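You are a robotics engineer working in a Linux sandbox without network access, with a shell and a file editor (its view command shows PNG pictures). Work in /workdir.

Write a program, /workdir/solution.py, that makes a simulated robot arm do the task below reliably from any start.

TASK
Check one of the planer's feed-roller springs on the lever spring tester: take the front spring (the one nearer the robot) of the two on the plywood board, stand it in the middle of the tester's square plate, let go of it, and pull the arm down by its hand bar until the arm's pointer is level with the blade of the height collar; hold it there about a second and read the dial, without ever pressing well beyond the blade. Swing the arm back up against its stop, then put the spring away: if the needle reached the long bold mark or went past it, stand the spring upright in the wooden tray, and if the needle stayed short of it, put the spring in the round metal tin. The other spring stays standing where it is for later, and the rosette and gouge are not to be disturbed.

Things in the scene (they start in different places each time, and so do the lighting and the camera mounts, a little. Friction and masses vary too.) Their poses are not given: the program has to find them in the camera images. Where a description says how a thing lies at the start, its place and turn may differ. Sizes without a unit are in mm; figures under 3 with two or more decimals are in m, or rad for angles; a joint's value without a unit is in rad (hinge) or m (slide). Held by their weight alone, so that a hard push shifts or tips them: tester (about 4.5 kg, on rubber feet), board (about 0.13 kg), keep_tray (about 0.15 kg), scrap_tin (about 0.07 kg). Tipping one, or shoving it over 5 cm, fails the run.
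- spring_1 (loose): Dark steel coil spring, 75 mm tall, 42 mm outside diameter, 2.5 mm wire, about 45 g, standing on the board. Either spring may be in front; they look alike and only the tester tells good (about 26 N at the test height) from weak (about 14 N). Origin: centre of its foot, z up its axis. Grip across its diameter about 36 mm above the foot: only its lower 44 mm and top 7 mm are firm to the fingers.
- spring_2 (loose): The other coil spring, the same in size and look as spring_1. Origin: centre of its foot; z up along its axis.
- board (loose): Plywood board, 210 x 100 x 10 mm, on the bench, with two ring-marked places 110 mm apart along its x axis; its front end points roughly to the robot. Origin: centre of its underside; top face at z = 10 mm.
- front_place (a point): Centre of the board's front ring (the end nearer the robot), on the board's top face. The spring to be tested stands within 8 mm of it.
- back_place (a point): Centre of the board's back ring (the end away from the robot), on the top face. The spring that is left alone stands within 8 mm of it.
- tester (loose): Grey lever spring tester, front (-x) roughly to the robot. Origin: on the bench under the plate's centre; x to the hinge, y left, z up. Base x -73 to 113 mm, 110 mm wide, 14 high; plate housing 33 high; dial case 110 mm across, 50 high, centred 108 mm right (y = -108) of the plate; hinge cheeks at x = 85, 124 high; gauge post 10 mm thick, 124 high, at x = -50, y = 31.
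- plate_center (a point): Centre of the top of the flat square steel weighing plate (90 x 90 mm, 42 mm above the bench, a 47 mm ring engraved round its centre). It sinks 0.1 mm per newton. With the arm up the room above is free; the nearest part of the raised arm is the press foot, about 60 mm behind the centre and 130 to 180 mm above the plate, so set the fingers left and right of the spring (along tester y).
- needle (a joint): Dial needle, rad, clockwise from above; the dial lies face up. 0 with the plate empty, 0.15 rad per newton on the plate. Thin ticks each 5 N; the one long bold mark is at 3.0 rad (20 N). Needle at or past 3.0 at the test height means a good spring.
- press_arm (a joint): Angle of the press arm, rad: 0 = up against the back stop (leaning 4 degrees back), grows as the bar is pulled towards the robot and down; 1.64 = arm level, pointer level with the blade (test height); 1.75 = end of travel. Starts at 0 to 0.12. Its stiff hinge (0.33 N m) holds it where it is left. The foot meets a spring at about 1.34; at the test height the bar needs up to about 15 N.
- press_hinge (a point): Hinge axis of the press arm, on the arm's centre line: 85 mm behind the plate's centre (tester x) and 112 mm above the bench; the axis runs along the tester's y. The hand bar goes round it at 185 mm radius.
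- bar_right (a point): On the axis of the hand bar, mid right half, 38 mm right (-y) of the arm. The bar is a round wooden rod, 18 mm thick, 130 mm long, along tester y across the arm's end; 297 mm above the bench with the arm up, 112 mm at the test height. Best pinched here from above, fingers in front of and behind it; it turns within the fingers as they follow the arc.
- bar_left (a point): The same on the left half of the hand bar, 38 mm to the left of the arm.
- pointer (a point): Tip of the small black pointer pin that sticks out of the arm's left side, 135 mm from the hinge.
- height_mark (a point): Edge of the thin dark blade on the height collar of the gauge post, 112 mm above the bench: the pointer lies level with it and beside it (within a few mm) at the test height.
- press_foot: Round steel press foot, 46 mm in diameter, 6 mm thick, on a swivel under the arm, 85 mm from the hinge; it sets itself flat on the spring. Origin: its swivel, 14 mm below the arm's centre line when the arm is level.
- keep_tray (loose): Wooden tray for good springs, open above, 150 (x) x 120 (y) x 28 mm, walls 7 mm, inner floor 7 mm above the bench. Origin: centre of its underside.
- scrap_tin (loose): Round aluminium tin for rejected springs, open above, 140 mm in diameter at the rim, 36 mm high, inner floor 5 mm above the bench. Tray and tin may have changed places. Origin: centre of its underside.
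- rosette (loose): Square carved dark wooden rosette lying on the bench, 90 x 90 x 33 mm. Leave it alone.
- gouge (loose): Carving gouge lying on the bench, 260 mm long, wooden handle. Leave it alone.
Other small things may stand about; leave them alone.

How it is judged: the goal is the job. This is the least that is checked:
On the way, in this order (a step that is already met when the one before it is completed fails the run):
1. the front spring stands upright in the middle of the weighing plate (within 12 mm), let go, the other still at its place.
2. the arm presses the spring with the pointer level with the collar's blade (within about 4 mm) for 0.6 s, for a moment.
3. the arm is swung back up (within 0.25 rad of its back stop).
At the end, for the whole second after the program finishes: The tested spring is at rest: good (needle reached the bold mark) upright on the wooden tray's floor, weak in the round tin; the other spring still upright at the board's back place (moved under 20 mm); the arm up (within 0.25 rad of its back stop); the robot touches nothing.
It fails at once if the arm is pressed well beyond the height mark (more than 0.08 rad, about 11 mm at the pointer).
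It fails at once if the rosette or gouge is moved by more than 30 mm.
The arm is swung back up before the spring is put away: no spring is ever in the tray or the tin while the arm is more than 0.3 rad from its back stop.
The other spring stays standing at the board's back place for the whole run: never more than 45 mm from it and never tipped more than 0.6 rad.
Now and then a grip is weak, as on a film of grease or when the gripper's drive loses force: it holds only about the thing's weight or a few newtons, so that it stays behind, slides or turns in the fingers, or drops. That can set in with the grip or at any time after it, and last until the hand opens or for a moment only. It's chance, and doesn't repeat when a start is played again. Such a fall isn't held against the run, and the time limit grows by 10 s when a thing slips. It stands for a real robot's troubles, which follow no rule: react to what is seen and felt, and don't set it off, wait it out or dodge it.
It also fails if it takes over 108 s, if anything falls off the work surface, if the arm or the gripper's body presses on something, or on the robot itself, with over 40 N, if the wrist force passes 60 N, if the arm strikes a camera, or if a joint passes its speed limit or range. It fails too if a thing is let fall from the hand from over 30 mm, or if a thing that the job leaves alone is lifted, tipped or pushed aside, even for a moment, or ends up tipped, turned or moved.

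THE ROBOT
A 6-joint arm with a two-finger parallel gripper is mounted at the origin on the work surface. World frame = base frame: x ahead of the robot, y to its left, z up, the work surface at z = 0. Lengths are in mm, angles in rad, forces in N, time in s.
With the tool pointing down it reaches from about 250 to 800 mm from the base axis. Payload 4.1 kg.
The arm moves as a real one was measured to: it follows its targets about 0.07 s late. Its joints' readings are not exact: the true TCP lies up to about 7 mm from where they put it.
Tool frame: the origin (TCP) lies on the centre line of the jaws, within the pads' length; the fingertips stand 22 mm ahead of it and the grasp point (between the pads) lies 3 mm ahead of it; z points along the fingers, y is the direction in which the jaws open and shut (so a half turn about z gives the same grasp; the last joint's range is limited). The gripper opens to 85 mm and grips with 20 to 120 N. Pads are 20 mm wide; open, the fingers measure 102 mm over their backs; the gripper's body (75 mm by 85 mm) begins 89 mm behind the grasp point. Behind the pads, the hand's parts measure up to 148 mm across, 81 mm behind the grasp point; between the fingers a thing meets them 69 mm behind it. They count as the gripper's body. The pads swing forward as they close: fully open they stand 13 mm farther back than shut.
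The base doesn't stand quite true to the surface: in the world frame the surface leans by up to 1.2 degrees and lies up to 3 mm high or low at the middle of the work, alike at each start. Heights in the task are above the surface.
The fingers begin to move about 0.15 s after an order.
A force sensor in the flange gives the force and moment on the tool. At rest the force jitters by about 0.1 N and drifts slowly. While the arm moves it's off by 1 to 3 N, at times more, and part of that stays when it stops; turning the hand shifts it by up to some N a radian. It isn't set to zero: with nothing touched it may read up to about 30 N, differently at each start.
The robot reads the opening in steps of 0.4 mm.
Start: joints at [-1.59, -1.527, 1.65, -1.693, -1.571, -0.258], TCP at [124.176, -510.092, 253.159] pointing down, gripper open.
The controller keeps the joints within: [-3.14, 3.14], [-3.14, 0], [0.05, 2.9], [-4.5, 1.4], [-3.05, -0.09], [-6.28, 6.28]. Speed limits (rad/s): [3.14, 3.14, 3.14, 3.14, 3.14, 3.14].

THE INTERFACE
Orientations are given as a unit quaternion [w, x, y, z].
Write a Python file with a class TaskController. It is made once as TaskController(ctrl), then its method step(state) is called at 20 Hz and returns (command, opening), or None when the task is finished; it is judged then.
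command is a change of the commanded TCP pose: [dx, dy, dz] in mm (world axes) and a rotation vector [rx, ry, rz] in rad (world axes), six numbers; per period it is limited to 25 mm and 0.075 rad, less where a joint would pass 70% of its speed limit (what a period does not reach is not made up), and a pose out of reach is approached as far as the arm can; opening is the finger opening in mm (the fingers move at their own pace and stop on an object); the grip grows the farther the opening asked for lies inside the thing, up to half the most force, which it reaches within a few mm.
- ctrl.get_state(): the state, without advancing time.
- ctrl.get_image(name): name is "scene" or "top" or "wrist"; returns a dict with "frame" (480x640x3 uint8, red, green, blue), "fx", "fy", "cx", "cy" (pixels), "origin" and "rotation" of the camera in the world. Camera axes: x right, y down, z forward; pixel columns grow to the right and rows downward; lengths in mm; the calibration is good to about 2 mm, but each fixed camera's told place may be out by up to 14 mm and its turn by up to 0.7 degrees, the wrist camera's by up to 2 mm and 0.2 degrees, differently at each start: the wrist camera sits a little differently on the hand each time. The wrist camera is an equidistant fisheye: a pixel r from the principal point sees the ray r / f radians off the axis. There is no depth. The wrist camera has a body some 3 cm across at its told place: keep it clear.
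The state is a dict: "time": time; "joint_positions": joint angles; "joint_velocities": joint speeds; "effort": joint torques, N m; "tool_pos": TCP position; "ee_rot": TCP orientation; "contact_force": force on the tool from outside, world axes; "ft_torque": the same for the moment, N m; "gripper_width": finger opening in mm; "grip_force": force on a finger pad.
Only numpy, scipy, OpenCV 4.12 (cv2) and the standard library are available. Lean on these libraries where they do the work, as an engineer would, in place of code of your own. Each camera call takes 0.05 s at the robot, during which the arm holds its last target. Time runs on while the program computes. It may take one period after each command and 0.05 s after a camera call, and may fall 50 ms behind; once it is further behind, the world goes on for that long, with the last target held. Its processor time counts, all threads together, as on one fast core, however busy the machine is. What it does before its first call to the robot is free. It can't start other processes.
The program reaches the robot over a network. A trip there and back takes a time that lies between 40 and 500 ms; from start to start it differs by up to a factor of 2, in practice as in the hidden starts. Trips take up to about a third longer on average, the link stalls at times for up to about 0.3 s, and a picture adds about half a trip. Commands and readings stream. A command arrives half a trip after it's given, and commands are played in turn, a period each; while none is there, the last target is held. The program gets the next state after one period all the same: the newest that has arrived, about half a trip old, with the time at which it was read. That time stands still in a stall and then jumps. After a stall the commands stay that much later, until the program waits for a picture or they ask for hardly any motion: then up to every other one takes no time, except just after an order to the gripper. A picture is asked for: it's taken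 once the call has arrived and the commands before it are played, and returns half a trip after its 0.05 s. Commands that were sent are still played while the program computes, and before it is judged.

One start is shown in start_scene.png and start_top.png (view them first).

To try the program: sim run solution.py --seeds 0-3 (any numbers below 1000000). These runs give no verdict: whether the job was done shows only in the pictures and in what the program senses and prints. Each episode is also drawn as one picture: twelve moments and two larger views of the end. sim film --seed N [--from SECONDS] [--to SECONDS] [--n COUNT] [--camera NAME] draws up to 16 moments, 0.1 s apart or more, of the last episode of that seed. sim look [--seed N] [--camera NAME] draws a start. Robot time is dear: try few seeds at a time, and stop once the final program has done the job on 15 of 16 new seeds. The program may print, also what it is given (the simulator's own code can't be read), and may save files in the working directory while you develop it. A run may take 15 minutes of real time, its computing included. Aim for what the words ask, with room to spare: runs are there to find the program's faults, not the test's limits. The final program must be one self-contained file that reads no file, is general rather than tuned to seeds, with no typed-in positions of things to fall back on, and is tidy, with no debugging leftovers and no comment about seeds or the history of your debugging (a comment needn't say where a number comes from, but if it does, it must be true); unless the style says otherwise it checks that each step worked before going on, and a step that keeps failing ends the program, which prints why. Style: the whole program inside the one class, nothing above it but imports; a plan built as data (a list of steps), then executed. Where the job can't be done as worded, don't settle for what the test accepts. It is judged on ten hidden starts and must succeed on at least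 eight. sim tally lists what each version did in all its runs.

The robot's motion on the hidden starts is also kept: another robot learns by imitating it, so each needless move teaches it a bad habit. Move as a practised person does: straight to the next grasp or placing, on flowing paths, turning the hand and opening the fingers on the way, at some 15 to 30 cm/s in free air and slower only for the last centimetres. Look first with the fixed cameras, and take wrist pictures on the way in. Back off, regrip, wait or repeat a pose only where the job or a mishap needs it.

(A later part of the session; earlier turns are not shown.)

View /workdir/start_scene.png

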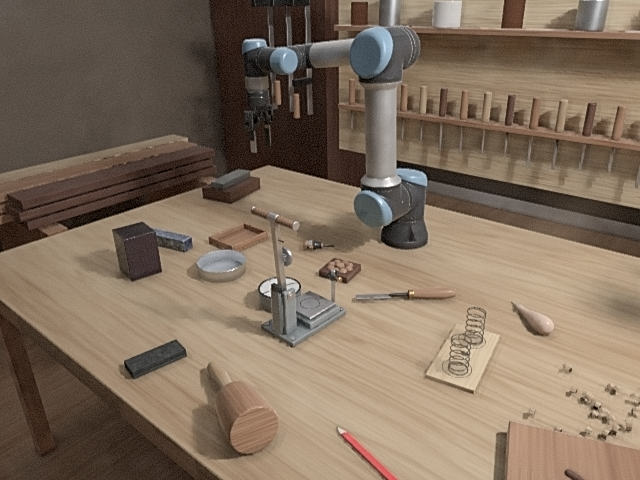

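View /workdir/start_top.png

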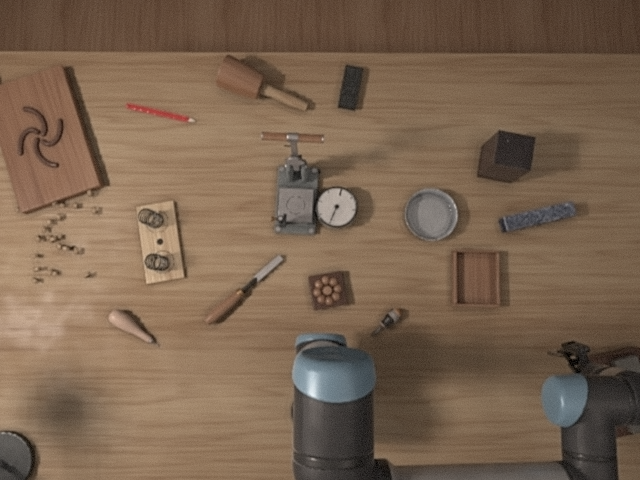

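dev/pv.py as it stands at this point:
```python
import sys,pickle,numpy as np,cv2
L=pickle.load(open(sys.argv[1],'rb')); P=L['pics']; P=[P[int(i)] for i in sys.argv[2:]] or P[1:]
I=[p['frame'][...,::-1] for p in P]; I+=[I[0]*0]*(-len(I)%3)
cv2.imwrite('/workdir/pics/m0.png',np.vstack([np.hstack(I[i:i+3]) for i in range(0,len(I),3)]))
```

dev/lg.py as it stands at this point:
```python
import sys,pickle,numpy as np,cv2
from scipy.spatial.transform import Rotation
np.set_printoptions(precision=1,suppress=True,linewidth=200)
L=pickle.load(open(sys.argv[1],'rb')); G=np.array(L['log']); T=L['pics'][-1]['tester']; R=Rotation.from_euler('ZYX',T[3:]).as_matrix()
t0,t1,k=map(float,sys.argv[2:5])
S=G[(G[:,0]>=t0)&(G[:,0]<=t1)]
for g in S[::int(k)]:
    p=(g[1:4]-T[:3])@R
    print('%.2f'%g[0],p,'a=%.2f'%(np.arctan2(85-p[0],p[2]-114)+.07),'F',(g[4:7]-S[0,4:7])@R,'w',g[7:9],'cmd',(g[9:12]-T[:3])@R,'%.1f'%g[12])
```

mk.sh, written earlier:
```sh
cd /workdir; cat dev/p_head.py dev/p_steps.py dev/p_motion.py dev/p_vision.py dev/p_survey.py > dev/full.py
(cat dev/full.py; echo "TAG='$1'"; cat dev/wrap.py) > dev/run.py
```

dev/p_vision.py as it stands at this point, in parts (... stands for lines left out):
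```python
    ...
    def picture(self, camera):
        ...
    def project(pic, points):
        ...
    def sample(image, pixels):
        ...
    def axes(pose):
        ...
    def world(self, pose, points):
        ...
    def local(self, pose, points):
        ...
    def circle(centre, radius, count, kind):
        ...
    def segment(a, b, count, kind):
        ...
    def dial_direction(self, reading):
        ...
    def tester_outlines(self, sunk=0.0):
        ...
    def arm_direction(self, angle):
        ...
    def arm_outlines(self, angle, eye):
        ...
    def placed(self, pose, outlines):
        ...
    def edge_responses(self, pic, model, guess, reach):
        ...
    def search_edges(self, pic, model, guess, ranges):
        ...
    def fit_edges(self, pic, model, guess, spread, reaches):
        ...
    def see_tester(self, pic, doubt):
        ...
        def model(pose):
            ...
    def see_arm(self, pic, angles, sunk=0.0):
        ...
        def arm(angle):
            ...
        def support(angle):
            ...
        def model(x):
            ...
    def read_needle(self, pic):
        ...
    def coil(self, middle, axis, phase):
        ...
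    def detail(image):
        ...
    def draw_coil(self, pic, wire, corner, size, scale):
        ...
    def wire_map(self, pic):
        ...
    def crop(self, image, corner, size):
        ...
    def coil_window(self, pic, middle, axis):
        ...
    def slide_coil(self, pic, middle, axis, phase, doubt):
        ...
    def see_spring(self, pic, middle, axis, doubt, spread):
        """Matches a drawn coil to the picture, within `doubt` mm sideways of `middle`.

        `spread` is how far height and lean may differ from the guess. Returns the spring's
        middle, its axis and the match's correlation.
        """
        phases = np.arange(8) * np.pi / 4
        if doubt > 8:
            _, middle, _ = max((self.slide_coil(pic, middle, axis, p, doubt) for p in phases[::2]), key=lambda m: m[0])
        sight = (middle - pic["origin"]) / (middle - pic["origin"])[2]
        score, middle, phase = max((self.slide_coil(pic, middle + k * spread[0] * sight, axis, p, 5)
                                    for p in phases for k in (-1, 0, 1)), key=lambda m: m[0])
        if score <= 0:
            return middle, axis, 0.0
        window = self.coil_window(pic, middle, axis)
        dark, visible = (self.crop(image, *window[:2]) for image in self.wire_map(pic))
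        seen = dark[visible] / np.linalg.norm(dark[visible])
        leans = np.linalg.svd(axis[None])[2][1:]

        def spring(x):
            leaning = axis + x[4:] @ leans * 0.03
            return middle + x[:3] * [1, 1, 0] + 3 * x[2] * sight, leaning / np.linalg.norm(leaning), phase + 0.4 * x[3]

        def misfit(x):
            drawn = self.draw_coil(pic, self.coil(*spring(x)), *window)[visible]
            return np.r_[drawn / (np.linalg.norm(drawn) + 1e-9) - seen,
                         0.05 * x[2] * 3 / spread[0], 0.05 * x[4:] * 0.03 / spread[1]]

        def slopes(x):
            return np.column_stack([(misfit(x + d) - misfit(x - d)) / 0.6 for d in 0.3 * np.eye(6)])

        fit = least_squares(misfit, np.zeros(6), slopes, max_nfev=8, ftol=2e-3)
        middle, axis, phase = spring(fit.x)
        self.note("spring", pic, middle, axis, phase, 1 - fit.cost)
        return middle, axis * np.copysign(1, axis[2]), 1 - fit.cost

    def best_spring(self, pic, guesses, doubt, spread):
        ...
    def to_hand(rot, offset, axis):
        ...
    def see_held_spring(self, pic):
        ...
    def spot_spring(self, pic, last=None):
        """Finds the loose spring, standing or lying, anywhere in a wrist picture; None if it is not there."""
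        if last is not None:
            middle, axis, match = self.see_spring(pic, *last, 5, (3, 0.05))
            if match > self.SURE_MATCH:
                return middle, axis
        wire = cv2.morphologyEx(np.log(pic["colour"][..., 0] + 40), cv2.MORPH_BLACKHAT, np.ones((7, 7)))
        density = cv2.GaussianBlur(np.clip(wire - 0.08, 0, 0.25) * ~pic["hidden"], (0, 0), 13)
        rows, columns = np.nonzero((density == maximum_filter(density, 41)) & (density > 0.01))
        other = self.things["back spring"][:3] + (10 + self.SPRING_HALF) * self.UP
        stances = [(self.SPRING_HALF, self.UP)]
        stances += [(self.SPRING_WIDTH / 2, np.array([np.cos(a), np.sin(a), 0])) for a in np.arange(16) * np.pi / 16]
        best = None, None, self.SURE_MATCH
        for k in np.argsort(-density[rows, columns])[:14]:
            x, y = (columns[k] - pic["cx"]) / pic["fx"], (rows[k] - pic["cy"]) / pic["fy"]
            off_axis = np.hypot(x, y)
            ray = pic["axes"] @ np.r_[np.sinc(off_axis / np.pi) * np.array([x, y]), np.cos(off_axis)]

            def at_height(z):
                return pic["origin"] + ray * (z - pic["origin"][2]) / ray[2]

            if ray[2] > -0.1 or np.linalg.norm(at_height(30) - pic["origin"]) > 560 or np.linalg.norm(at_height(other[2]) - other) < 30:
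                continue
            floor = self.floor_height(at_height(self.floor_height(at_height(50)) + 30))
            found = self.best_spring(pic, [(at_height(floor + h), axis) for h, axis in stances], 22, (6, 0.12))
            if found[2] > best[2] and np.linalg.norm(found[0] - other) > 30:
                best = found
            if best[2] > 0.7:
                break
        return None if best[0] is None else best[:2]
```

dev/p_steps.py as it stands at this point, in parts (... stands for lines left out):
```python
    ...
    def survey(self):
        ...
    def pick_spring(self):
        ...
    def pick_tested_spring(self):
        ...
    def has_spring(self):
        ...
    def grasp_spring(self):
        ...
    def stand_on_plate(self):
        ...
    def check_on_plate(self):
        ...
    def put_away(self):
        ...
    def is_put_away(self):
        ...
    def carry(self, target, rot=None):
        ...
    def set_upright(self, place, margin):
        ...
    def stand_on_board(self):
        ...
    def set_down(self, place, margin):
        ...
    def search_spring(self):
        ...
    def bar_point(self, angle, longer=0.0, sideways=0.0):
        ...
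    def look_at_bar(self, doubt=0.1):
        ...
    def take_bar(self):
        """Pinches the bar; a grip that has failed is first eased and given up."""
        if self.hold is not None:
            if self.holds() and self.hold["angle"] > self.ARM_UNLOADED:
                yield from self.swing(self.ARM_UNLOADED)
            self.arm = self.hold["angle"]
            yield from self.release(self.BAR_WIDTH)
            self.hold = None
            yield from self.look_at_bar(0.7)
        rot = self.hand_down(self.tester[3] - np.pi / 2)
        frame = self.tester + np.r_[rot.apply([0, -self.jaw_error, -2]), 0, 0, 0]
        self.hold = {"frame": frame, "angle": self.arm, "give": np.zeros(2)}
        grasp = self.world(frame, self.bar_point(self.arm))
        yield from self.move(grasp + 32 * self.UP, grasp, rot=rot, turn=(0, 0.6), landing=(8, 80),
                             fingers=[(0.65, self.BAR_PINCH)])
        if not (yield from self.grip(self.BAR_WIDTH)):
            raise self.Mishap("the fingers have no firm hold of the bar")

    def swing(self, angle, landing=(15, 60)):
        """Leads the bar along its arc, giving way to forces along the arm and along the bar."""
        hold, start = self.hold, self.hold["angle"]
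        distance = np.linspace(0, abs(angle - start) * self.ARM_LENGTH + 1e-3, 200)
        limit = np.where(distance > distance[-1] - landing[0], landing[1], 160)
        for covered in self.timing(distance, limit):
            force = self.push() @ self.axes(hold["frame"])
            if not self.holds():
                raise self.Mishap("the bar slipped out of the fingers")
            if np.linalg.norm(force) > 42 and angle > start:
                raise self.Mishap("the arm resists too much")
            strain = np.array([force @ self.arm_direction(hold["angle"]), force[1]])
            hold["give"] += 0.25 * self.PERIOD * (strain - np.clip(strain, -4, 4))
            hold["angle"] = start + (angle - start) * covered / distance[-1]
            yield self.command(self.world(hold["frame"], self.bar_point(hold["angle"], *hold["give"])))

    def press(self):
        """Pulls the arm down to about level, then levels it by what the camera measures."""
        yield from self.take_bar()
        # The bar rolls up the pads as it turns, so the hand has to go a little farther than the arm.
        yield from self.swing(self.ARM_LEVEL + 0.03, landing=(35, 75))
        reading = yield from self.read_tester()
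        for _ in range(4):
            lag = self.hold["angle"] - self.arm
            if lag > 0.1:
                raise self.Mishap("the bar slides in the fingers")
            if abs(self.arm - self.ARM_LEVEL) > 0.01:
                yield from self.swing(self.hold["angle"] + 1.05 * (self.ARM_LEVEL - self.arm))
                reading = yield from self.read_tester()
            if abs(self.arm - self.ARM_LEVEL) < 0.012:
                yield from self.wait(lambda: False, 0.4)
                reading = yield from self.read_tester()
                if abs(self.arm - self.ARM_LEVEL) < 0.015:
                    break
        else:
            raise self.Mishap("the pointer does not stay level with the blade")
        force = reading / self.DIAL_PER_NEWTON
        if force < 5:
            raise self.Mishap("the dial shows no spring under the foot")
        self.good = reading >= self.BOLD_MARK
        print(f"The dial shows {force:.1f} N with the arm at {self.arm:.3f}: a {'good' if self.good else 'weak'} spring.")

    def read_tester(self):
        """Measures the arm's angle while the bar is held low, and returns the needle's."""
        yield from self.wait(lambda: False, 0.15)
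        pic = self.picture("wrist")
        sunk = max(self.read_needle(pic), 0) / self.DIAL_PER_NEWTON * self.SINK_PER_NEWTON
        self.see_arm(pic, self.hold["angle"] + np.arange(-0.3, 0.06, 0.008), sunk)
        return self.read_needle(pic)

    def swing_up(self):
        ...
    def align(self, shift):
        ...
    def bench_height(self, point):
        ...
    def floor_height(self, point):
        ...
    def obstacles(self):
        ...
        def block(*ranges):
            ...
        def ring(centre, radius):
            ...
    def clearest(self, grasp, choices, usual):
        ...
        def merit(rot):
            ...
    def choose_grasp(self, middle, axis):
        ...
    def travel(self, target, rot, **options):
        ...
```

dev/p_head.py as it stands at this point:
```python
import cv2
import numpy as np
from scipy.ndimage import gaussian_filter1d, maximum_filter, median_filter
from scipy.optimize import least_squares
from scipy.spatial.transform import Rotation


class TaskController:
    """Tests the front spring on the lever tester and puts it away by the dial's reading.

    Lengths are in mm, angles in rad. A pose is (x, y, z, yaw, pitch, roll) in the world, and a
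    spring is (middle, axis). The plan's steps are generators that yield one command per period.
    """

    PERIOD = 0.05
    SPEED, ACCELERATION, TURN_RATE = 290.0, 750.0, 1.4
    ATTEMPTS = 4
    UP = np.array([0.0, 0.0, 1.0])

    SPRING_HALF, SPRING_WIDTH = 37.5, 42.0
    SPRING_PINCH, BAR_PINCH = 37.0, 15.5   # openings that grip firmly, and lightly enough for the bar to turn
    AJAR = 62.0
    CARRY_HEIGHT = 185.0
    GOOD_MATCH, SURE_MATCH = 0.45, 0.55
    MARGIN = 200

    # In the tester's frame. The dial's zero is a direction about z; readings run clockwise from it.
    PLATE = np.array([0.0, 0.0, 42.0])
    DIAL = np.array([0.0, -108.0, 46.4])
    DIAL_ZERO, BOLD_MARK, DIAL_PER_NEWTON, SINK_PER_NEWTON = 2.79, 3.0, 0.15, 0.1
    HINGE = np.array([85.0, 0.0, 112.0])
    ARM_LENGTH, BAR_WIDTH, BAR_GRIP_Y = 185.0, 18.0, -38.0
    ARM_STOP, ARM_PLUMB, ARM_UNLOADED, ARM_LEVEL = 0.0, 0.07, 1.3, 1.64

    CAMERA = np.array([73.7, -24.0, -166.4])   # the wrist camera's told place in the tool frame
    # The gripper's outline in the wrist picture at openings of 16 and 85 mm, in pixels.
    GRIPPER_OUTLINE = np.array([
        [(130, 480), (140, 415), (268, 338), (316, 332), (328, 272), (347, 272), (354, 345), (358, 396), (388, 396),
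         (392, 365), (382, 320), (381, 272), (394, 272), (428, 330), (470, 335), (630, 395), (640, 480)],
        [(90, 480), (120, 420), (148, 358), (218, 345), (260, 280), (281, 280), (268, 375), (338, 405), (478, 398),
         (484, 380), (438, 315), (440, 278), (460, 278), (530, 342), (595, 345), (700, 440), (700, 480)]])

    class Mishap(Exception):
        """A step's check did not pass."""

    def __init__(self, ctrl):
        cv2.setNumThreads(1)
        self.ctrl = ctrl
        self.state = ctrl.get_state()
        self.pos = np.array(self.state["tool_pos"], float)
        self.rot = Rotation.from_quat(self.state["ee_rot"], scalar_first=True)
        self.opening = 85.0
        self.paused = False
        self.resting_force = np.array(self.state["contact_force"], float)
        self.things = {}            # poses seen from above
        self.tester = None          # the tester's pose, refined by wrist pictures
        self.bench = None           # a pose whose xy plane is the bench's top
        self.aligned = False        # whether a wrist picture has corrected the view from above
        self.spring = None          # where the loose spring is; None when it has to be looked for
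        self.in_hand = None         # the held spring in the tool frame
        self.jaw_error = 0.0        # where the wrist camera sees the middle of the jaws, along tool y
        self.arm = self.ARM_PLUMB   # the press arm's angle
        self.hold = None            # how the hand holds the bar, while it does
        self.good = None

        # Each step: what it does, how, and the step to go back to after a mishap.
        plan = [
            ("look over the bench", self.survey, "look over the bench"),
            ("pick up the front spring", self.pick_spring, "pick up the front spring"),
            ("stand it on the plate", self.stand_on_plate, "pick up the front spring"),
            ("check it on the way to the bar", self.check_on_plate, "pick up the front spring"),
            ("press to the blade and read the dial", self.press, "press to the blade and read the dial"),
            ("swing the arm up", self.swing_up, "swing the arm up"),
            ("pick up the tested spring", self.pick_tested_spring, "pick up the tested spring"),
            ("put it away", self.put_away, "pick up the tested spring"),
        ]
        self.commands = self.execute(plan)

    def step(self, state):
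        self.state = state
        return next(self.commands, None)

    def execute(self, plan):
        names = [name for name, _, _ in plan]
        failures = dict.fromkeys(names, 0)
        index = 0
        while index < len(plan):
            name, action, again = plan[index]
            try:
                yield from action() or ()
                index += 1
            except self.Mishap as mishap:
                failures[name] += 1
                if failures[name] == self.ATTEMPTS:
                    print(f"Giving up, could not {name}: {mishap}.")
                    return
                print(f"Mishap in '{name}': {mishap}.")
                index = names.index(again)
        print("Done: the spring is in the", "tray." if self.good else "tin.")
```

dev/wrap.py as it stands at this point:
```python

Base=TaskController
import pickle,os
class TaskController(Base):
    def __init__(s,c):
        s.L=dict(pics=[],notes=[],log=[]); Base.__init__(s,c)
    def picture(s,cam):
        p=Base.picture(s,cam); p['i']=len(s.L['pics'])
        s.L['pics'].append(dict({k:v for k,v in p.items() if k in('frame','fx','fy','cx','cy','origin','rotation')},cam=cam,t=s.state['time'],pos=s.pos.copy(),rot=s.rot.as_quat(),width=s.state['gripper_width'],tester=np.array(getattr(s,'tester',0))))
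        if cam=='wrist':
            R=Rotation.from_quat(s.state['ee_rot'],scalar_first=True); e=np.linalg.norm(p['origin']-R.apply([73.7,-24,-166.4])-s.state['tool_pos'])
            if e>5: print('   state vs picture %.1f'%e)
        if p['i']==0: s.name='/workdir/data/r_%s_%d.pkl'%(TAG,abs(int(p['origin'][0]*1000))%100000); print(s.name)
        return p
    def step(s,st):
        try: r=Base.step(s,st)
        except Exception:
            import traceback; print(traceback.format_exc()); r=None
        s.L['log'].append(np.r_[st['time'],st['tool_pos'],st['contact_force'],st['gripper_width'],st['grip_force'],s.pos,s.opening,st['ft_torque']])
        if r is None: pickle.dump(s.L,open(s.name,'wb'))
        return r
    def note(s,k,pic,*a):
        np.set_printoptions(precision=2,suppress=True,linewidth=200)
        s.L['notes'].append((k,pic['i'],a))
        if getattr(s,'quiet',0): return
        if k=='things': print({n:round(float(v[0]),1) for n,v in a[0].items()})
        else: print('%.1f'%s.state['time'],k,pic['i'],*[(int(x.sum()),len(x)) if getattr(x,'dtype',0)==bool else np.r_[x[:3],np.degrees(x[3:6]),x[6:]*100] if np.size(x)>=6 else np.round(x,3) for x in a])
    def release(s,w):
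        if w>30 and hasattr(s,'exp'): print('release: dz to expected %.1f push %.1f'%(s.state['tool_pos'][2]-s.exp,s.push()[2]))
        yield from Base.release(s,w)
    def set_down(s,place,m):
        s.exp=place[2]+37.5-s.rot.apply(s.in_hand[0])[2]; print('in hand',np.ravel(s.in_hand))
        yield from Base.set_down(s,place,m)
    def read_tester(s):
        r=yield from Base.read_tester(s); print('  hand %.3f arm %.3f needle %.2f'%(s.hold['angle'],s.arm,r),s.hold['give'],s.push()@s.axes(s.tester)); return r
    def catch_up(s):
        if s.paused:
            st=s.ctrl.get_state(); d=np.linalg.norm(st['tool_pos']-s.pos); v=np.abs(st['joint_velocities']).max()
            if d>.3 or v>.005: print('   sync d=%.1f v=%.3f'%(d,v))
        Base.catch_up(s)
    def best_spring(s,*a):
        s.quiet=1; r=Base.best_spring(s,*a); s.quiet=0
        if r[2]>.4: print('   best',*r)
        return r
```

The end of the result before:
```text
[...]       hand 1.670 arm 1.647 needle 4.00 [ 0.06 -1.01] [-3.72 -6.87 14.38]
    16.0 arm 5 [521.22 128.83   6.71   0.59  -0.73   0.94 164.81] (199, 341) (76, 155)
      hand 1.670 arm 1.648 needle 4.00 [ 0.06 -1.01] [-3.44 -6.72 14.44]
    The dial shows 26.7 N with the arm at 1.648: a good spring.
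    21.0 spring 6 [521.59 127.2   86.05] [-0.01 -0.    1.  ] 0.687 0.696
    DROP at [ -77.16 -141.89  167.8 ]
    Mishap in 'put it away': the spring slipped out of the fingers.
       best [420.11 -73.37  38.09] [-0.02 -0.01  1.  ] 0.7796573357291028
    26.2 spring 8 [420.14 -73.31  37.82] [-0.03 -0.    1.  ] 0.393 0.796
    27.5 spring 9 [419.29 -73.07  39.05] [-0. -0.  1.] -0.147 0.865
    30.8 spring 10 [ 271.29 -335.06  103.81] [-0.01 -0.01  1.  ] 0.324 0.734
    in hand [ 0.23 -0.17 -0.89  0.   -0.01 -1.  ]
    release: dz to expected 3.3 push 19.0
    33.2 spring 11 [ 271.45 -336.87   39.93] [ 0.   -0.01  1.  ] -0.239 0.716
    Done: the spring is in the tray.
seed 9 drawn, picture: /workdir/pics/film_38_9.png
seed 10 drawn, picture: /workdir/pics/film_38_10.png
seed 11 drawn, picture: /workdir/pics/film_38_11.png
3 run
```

```bash
cd /workdir; python3 dev/pv.py data/r_f_87026.pkl 2 3 4 5 12 15; python3 dev/lg.py data/r_f_68784.pkl 19 39 1 | awk -F'F \\[' '{split($2,a,"]"); n=split(a[1],b," "); if (sqrt(b[1]^2+b[2]^2+b[3]^2)>17) print}'
```

View /workdir/pics/m0.png

```text
25.82 [-92.5 -38.6 165.9] a=1.36 F [ 13.6  -0.5 -12. ] w [16.  26.8] cmd [-72.6 -39.  211.5] 15.5
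25.93 [-87.5 -38.6 180.8] a=1.27 F [ 12.9  -0.4 -12.6] w [16.  27.2] cmd [-63.5 -39.1 224.6] 15.5
26.38 [-49.5 -38.7 241.4] a=0.88 F [-14.9   6.8   6.1] w [16. 27.] cmd [-10.8 -39.5 272.4] 15.5
26.43 [-44.9 -38.8 246.2] a=0.85 F [-17.    6.4   8.3] w [16.  27.1] cmd [ -4.  -39.5 276.5] 15.5
26.48 [-39.2 -38.9 251.8] a=0.80 F [-17.9   7.2  13.4] w [16.  27.3] cmd [  2.9 -39.5 280.4] 15.5
26.53 [-32.2 -39.  258. ] a=0.75 F [-20.9   6.   18.2] w [16.  27.4] cmd [ 10.  -39.6 284. ] 15.5
26.57 [-27.  -39.  262.3] a=0.72 F [-22.5   6.8  19.6] w [16.  27.6] cmd [ 17.3 -39.6 287.3] 15.5
26.62 [-21.7 -39.1 266.4] a=0.68 F [-23.5   8.5  22.3] w [16.  27.7] cmd [ 24.7 -39.5 290.4] 15.5
26.68 [-14.  -39.2 272. ] a=0.63 F [-23.7   7.6  26.6] w [16.  27.9] cmd [ 32.2 -39.5 293.2] 15.5
26.73 [ -7.1 -39.1 276.3] a=0.59 F [-20.    8.8  21.5] w [16.  27.5] cmd [ 39.8 -39.5 295.6] 15.5
26.77 [  0.  -39.  280.3] a=0.54 F [-16.2   9.1  17.8] w [16.  27.1] cmd [ 47.6 -39.5 297.5] 15.5
26.82 [  7.2 -38.9 283.9] a=0.50 F [-12.2   8.2  14.4] w [16.  26.8] cmd [ 55.5 -39.4 299.1] 15.5
26.88 [ 14.5 -38.8 287.1] a=0.46 F [-8.9  9.9 11. ] w [16.  26.5] cmd [ 63.5 -39.4 300.3] 15.5
26.93 [ 22.  -38.8 290.1] a=0.41 F [-9.   9.  11.3] w [16.  26.5] cmd [ 71.3 -39.4 301.2] 15.5
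```

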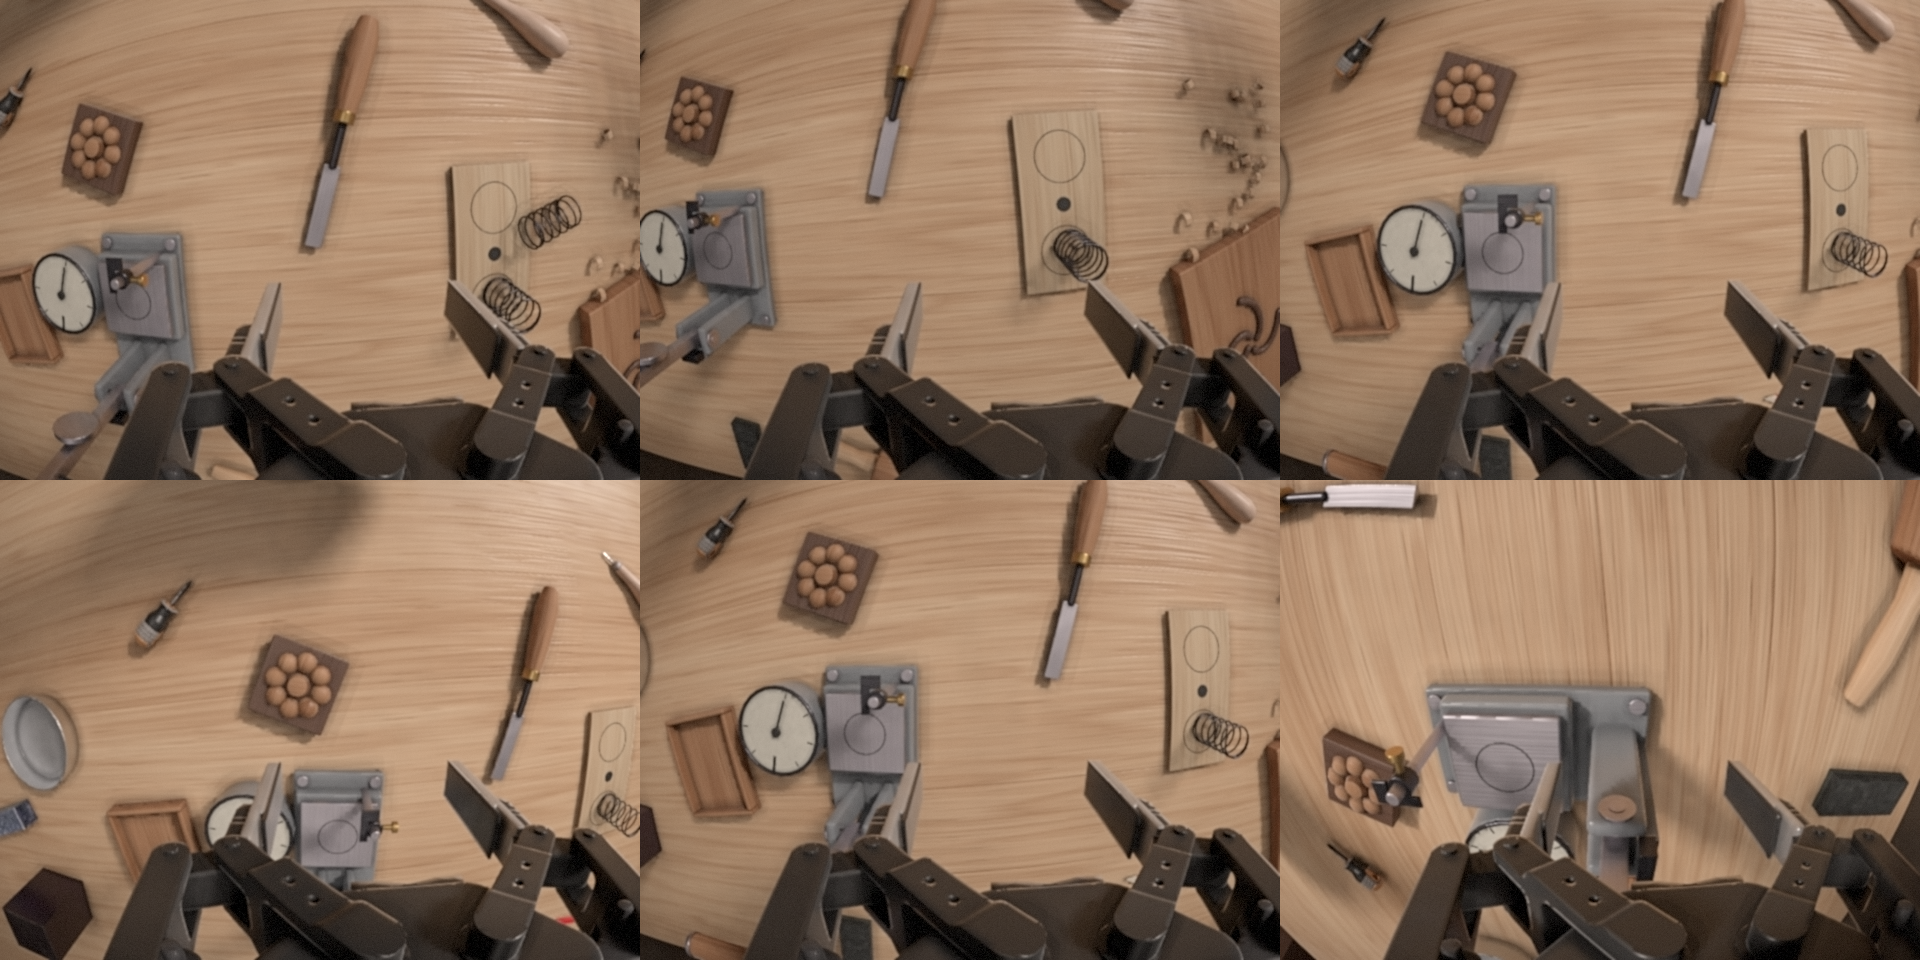

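```bash
cd /workdir; python3 - <<'E'
import re
def rep(s,a,b):
    assert a in s,a
    return s.replace(a,b)
s=open('dev/p_vision.py').read()
s=rep(s,'''        self.note("spring", pic, middle, axis, phase, 1 - fit.cost)
        return middle, axis * np.copysign(1, axis[2]), 1 - fit.cost''','''        drawn = abs(self.draw_coil(pic, self.coil(middle, axis, phase), *window))
        in_view = min(1.0, drawn[visible].sum() / drawn.sum() / 0.7)
        self.note("spring", pic, middle, axis, in_view, 1 - fit.cost)
        return middle, axis * np.copysign(1, axis[2]), (1 - fit.cost) * in_view''')
s=rep(s,"seen = dark[visible] / np.linalg.norm(dark[visible])","seen = dark[visible] / (np.linalg.norm(dark[visible]) + 1e-9)")
s=rep(s,"drawn[visible].sum() / drawn.sum() / 0.7","drawn[visible].sum() / (0.7 * drawn.sum() + 1e-9)")
s=rep(s,'''            if ray[2] > -0.1 or np.linalg.norm(at_height(30) - pic["origin"]) > 560 or np.linalg.norm(at_height(other[2]) - other) < 30:
                continue
''','''            too_far = -ray[2] * 560 < pic["origin"][2] - 30
            if too_far or np.linalg.norm(at_height(other[2]) - other) < 30:
                continue
''')
s=rep(s,"            if found[2] > best[2] and np.linalg.norm(found[0] - other) > 30:","""            is_free = np.linalg.norm(solid - found[0], axis=1).min() > 14 and np.linalg.norm(found[0] - other) > 30
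            if found[2] > best[2] and is_free:""")
s=rep(s,"        stances = [(self.SPRING_HALF","        solid = self.obstacles()\n        stances = [(self.SPRING_HALF")
open('dev/p_vision.py','w').write(s)

s=open('dev/p_steps.py').read()
s=rep(s,'"give": np.zeros(2)}','"give": np.zeros(2), "climbed": 0.0}')
a=s.index("    def swing(self"); b=s.index("        force = reading /")
s=s[:a]+'''    def swing(self, angle, landing=(15, 60)):
        """Leads the bar along its arc, giving way to forces along the arm and along the bar."""
        hold, start = self.hold, self.hold["angle"]
        distance = np.linspace(0, abs(angle - start) * self.ARM_LENGTH + 1e-3, 200)
        limit = np.where(distance > distance[-1] - landing[0], landing[1], 160)
        for turned in np.diff(self.timing(distance, limit), prepend=0) / self.ARM_LENGTH:
            force = self.push() @ self.axes(hold["frame"])
            if not self.holds():
                raise self.Mishap("the bar slipped out of the fingers")
            if angle > start and np.linalg.norm(force) > 40:
                raise self.Mishap("the arm resists too much")
            strain = np.array([force @ self.arm_direction(hold["angle"]), force[1]])
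            hold["give"] += 0.28 * self.PERIOD * (strain - np.clip(strain, -4, 4))
            hold["angle"] += np.copysign(turned, angle - start)
            # Near level the pads carry the load by friction, and the turning bar rolls up one of them.
            if hold["angle"] > 1.1:
                hold["climbed"] += turned * self.BAR_WIDTH / 2
            point = self.bar_point(hold["angle"], *hold["give"]) - hold["climbed"] * self.UP
            yield self.command(self.world(hold["frame"], point))

    def press(self):
        """Pulls the arm down to level, corrects it by what the camera measures, and holds it there."""
        yield from self.take_bar()
        yield from self.swing(self.ARM_LEVEL, landing=(35, 75))
        reading = yield from self.read_tester()
        for _ in range(4):
            if self.hold["climbed"] > 20:
                raise self.Mishap("the bar slides in the fingers")
            if abs(self.arm - self.ARM_LEVEL) > 0.012:
                yield from self.swing(self.ARM_LEVEL)
                reading = yield from self.read_tester()
            if abs(self.arm - self.ARM_LEVEL) < 0.016:
                yield from self.wait(lambda: False, 0.4)
                reading = yield from self.read_tester()
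                if abs(self.arm - self.ARM_LEVEL) < 0.016:
                    break
        else:
            raise self.Mishap("the pointer does not stay level with the blade")
'''+s[b:]
s=rep(s,'''np.arange(-0.3, 0.06, 0.008), sunk)
''','''np.arange(-0.35, 0.08, 0.008), sunk)
        self.hold["climbed"] += (self.hold["angle"] - self.arm) * self.ARM_LENGTH
        self.hold["angle"] = self.arm
''')
open('dev/p_steps.py','w').write(s)
s=open('dev/p_head.py').read()
s=rep(s,"if failures[name] == self.ATTEMPTS:",'if failures[name] == self.ATTEMPTS or self.state["time"] > self.LAST_RETRY:')
s=rep(s,"    ATTEMPTS = 4\n","    ATTEMPTS, LAST_RETRY = 4, 95.0\n")
open('dev/p_head.py','w').write(s)
s=open('dev/wrap.py').read()
s=rep(s,"(s.hold['angle'],s.arm,r)","(s.hold['climbed'],s.arm,r)").replace("  hand %","  climbed %")
s+='''    def swing(s,a,**k):
        m=0
        for c in Base.swing(s,a,**k): m=max(m,np.linalg.norm(s.push())); yield c
        print('  swing to %.2f peak %.0f'%(a,m),s.hold['give'])
'''
open('dev/wrap.py','w').write(s)
E
sh dev/mk.sh g; sim run dev/run.py --seeds 12-15;  sim run dev/run.py --seeds 9-9
```

```text
seed 12: ran (33.32 s, 1.0 s of it while the program computed)
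  peaks (forces smoothed over 0.04 s; joint_speed as a share of its limit): {'wrist_N': 36.7, 'joint_speed': 0.56}
  printed:
    /workdir/data/r_g_68852.pkl
    {'tester': 4.7, 'tin': 1.9, 'tray': 2.6, 'board': 3.1, 'front spring': 4.5, 'back spring': 3.2}
    4.6 spring 1 [424.59 344.55  55.64] [-0.01 -0.01  1.  ] 1.0 0.849
    8.4 tester 2 [599.59 -19.11   9.47 -22.48  -0.59   1.2 ] (161, 186)
    8.4 spring 2 [588.34  10.95 194.1 ] [-0.  0.  1.] 1.0 0.819
    in hand [ 0.32 -1.14 -1.02  0.   -0.   -1.  ]
    release: dz to expected -8.6 push 1.8
    14.7 arm 3 [602.91 -20.54   8.44 -22.46  -0.71   0.73   0.79] (212, 341) (57, 155)
    14.7 spring 3 [600.8  -21.96  89.48] [-0.01  0.01  1.  ] 1.0 0.739
      swing to 1.64 peak 13 [ 0.09 -0.6 ]
    18.7 arm 4 [601.87 -21.52   8.45 -22.37  -0.63   0.94 163.35] (205, 341) (81, 155)
      climbed 6.209 arm 1.634 needle 3.81 [ 0.09 -0.6 ] [-6.22 -4.42 13.34]
    19.7 arm 5 [601.85 -21.52   8.45 -22.37  -0.61   0.96 163.29] (207, 341) (81, 155)
      climbed 6.328 arm 1.633 needle 3.81 [ 0.09 -0.6 ] [-6.45 -4.71 13.58]
    The dial shows 25.4 N with the arm at 1.633: a good spring.
      swing to 0.00 peak 39 [ 7.29 -0.65]
    24.9 spring 6 [610.6  -25.45  85.7 ] [-0.    0.01  1.  ] 1.0 0.677
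    28.6 spring 7 [ 371.74 -228.07  110.98] [-0.  0.  1.] 1.0 0.721
    in hand [ 0.05 -1.16 -1.38  0.01  0.   -1.  ]
    release: dz to expected 0.1 push 7.6
    31.8 spring 8 [ 371.28 -228.26   45.29] [0. 0. 1.] 1.0 0.79
    Done: the spring is in the tray.
seed 13: ran (31.05 s, 0.98 s of it while the program computed)
  peaks (forces smoothed over 0.04 s; joint_speed as a share of its limit): {'wrist_N': 54.98, 'joint_speed': 0.55}
  printed:
    /workdir/data/r_g_87485.pkl
    {'tester': 4.3, 'tin': 1.8, 'tray': 2.0, 'board': 3.0, 'front spring': 3.4, 'back spring': 3.2}
    4.3 spring 1 [454.41 302.9   54.79] [-0.   -0.01  1.  ] 1.0 0.802
    7.9 tester 2 [621.66  -0.21   8.38 -13.5   -0.56   1.09] (160, 186)
    7.9 spring 2 [610.76  27.9  192.95] [-0. -0.  1.] 1.0 0.854
    in hand [-0.07  0.29 -0.7   0.   -0.   -1.  ]
    release: dz to expected -1.5 push 5.2
    12.5 arm 3 [621.59  -1.54   7.82 -13.5   -0.59   1.06   6.61] (231, 341) (73, 155)
    12.5 spring 3 [620.24  -3.18  90.36] [-0.    0.01  1.  ] 1.0 0.743
      swing to 1.64 peak 12 [ 0.02 -0.89]
    16.3 arm 4 [622.28  -2.84   7.95 -13.55  -0.66   0.91 164.  ] (185, 341) (66, 155)
      climbed 4.879 arm 1.640 needle 3.88 [ 0.02 -0.89] [ 0.68 -6.17 13.35]
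    17.2 arm 5 [622.32  -2.87   7.98 -13.58  -0.69   0.9  164.15] (184, 341) (66, 155)
      climbed 4.597 arm 1.642 needle 3.87 [ 0.02 -0.89] [ 0.69 -5.88 13.43]
    The dial shows 25.8 N with the arm at 1.642: a good spring.
      swing to 0.00 peak 57 [ 8.92 -0.54]
    22.6 spring 6 [627.07  -3.17  86.04] [ 0. -0.  1.] 1.0 0.748
    26.8 spring 7 [ 342.21 -341.23  106.98] [-0. -0.  1.] 1.0 0.772
    in hand [-0.07  0.21 -0.67  0.   -0.   -1.  ]
    release: dz to expected 1.4 push 14.8
    29.6 spring 8 [ 342.03 -343.44   39.7 ] [ 0.   -0.01  1.  ] 1.0 0.776
    Done: the spring is in the tray.
seed 14: ran (29.39 s, 0.93 s of it while the program computed)
  peaks (forces smoothed over 0.04 s; joint_speed as a share of its limit): {'wrist_N': 53.77, 'joint_speed': 0.52}
  printed:
    /workdir/data/r_g_83394.pkl
    {'tester': 5.8, 'tin': 1.9, 'tray': 2.1, 'board': 3.7, 'front spring': 4.5, 'back spring': 4.2}
    4.2 spring 1 [374.88 274.65  53.59] [-0.   -0.01  1.  ] 1.0 0.853
    7.8 tester 2 [589.01 -86.73   7.26  -6.62  -0.61   0.92] (161, 186)
    7.8 spring 2 [574.22 -55.51 191.72] [-0.01 -0.    1.  ] 1.0 0.889
    in hand [-0.1  -0.46 -0.69  0.01 -0.   -1.  ]
    release: dz to expected -1.6 push 5.7
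    12.2 arm 3 [590.21 -85.76   5.9   -6.62  -0.8    1.     9.1 ] (205, 341) (62, 155)
    12.2 spring 3 [589.07 -88.19  88.5 ] [-0.01  0.01  1.  ] 1.0 0.739
      swing to 1.64 peak 14 [ 0.03 -1.37]
    15.9 arm 4 [590.22 -87.47   6.36  -6.68  -0.84   0.76 163.65] (185, 341) (64, 155)
      climbed 5.683 arm 1.637 needle 3.82 [ 0.03 -1.37] [-4.11 -6.71 13.46]
    16.8 arm 5 [590.19 -87.51   6.27  -6.66  -0.85   0.7  163.65] (191, 341) (68, 155)
      climbed 5.690 arm 1.637 needle 3.82 [ 0.03 -1.37] [-3.98 -6.43 13.55]
    The dial shows 25.5 N with the arm at 1.637: a good spring.
      swing to 0.00 peak 55 [ 9.45 -1.09]
    21.8 spring 6 [594.27 -89.48  83.91] [-0.    0.01  1.  ] 1.0 0.754
    25.1 spring 7 [ 525.09 -383.04  110.94] [-0.01  0.    1.  ] 1.0 0.814
    in hand [ 0.04 -0.46 -1.56  0.    0.   -1.  ]
    release: dz to expected 0.5 push 6.4
    28.0 spring 8 [ 526.08 -384.15   41.64] [ 0.   -0.01  1.  ] 1.0 0.766
    Done: the spring is in the tray.
seed 15: ran (32.04 s, 1.03 s of it while the program computed)
  peaks (forces smoothed over 0.04 s; joint_speed as a share of its limit): {'wrist_N': 43.83, 'joint_speed': 0.52}
  printed:
    /workdir/data/r_g_65140.pkl
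    {'tester': 3.9, 'tin': 1.6, 'tray': 2.2, 'board': 2.6, 'front spring': 3.6, 'back spring': 2.4}
    4.6 spring 1 [364.94 375.7   55.85] [-0.01 -0.    1.  ] 1.0 0.836
    8.2 tester 2 [470.32 100.76   7.6  -11.11  -0.92   0.79] (160, 186)
    8.2 spring 2 [457.09 128.75 193.35] [-0.01 -0.    1.  ] 1.0 0.843
    in hand [ 0.04 -2.73  0.07  0.01 -0.   -1.  ]
    release: dz to expected -1.2 push 4.6
    12.7 arm 3 [475.17 103.69   7.96 -11.14  -0.76   0.92   1.84] (199, 341) (53, 155)
    12.7 spring 3 [473.48 101.9   86.33] [-0.01  0.01  1.  ] 1.0 0.732
      swing to 1.64 peak 18 [ 0.78 -1.28]
    16.6 arm 4 [473.75 101.98   8.   -11.05  -0.82   1.08 162.59] (194, 341) (74, 155)
      climbed 7.526 arm 1.626 needle 3.69 [ 0.78 -1.28] [-8.4  -5.81 13.23]
      swing to 1.64 peak 17 [ 0.97 -1.36]
    17.3 arm 5 [473.64 102.04   8.11 -11.03  -0.81   1.07 164.12] (197, 341) (79, 155)
      climbed 7.427 arm 1.641 needle 3.87 [ 0.97 -1.36] [-7.57 -5.01 14.12]
    18.2 arm 6 [473.66 102.03   8.07 -11.03  -0.83   1.06 164.08] (196, 341) (79, 155)
      climbed 7.503 arm 1.641 needle 3.87 [ 0.97 -1.36] [-7.55 -5.03 14.24]
    The dial shows 25.8 N with the arm at 1.641: a good spring.
      swing to 0.00 peak 47 [ 8.46 -1.1 ]
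    23.4 spring 7 [480.24  97.13  84.52] [-0.01  0.01  1.  ] 1.0 0.671
    27.5 spring 8 [ 315.75 -339.86  109.46] [-0.  0.  1.] 1.0 0.808
    in hand [ 0.88 -2.77 -2.01  0.   -0.   -1.  ]
    release: dz to expected 0.7 push 7.6
    30.6 spring 9 [ 317.24 -339.22   42.77] [0. 0. 1.] 1.0 0.788
    Done: the spring is in the tray.
seed 12 drawn, picture: /workdir/pics/film_42_12.png
seed 13 drawn, picture: /workdir/pics/film_42_13.png
seed 14 drawn, picture: /workdir/pics/film_42_14.png
seed 15 drawn, picture: /workdir/pics/film_42_15.png
4 run
seed 9: ran (32.63 s, 0.95 s of it while the program computed)
  peaks (forces smoothed over 0.04 s; joint_speed as a share of its limit): {'wrist_N': 39.45, 'joint_speed': 0.47}
  printed:
    /workdir/data/r_g_68784.pkl
    {'tester': 5.0, 'tin': 1.8, 'tray': 1.7, 'board': 2.4, 'front spring': 3.3, 'back spring': 2.1}
    4.6 spring 1 [450.31 387.92  54.67] [-0. -0.  1.] 1.0 0.836
    8.0 tester 2 [491.9   70.65   7.07  15.59  -0.62   0.49] (160, 186)
    8.0 spring 2 [466.5   92.16 193.25] [-0.01 -0.    1.  ] 1.0 0.835
    in hand [ 0.33 -0.14 -1.33  0.01  0.   -1.  ]
    release: dz to expected -9.2 push 1.0
    14.2 arm 3 [494.23  70.8    7.94  15.43  -1.18   0.78   8.86] (209, 341) (64, 155)
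    14.2 spring 3 [491.01  69.39  85.37] [-0.01  0.01  1.  ] 1.0 0.668
      swing to 1.64 peak 12 [ 0.   -1.47]
    18.0 arm 4 [493.87  69.15   6.7   15.65  -0.91   0.36 164.36] (200, 341) (81, 155)
      climbed 4.395 arm 1.644 needle 2.14 [ 0.   -1.47] [-1.98 -5.91  8.97]
    19.0 arm 5 [493.74  69.03   6.73  15.68  -0.82   0.3  164.46] (197, 341) (81, 155)
      climbed 4.219 arm 1.645 needle 2.14 [ 0.   -1.47] [-2.29 -5.75  8.75]
    The dial shows 14.3 N with the arm at 1.645: a weak spring.
      swing to 0.00 peak 40 [ 7.12 -1.5 ]
    24.1 spring 6 [502.39  70.97  85.14] [-0.    0.01  1.  ] 1.0 0.687
    27.9 spring 7 [ 625.88 -267.03  109.35] [-0.01 -0.    1.  ] 1.0 0.853
    in hand [-0.8  -0.07  0.06  0.01  0.   -1.  ]
    release: dz to expected -0.3 push 8.7
    31.2 spring 8 [ 625.48 -267.71   44.1 ] [-0.  0.  1.] 1.0 0.831
    Done: the spring is in the tin.
seed 9 drawn, picture: /workdir/pics/film_43_9.png
1 run
```

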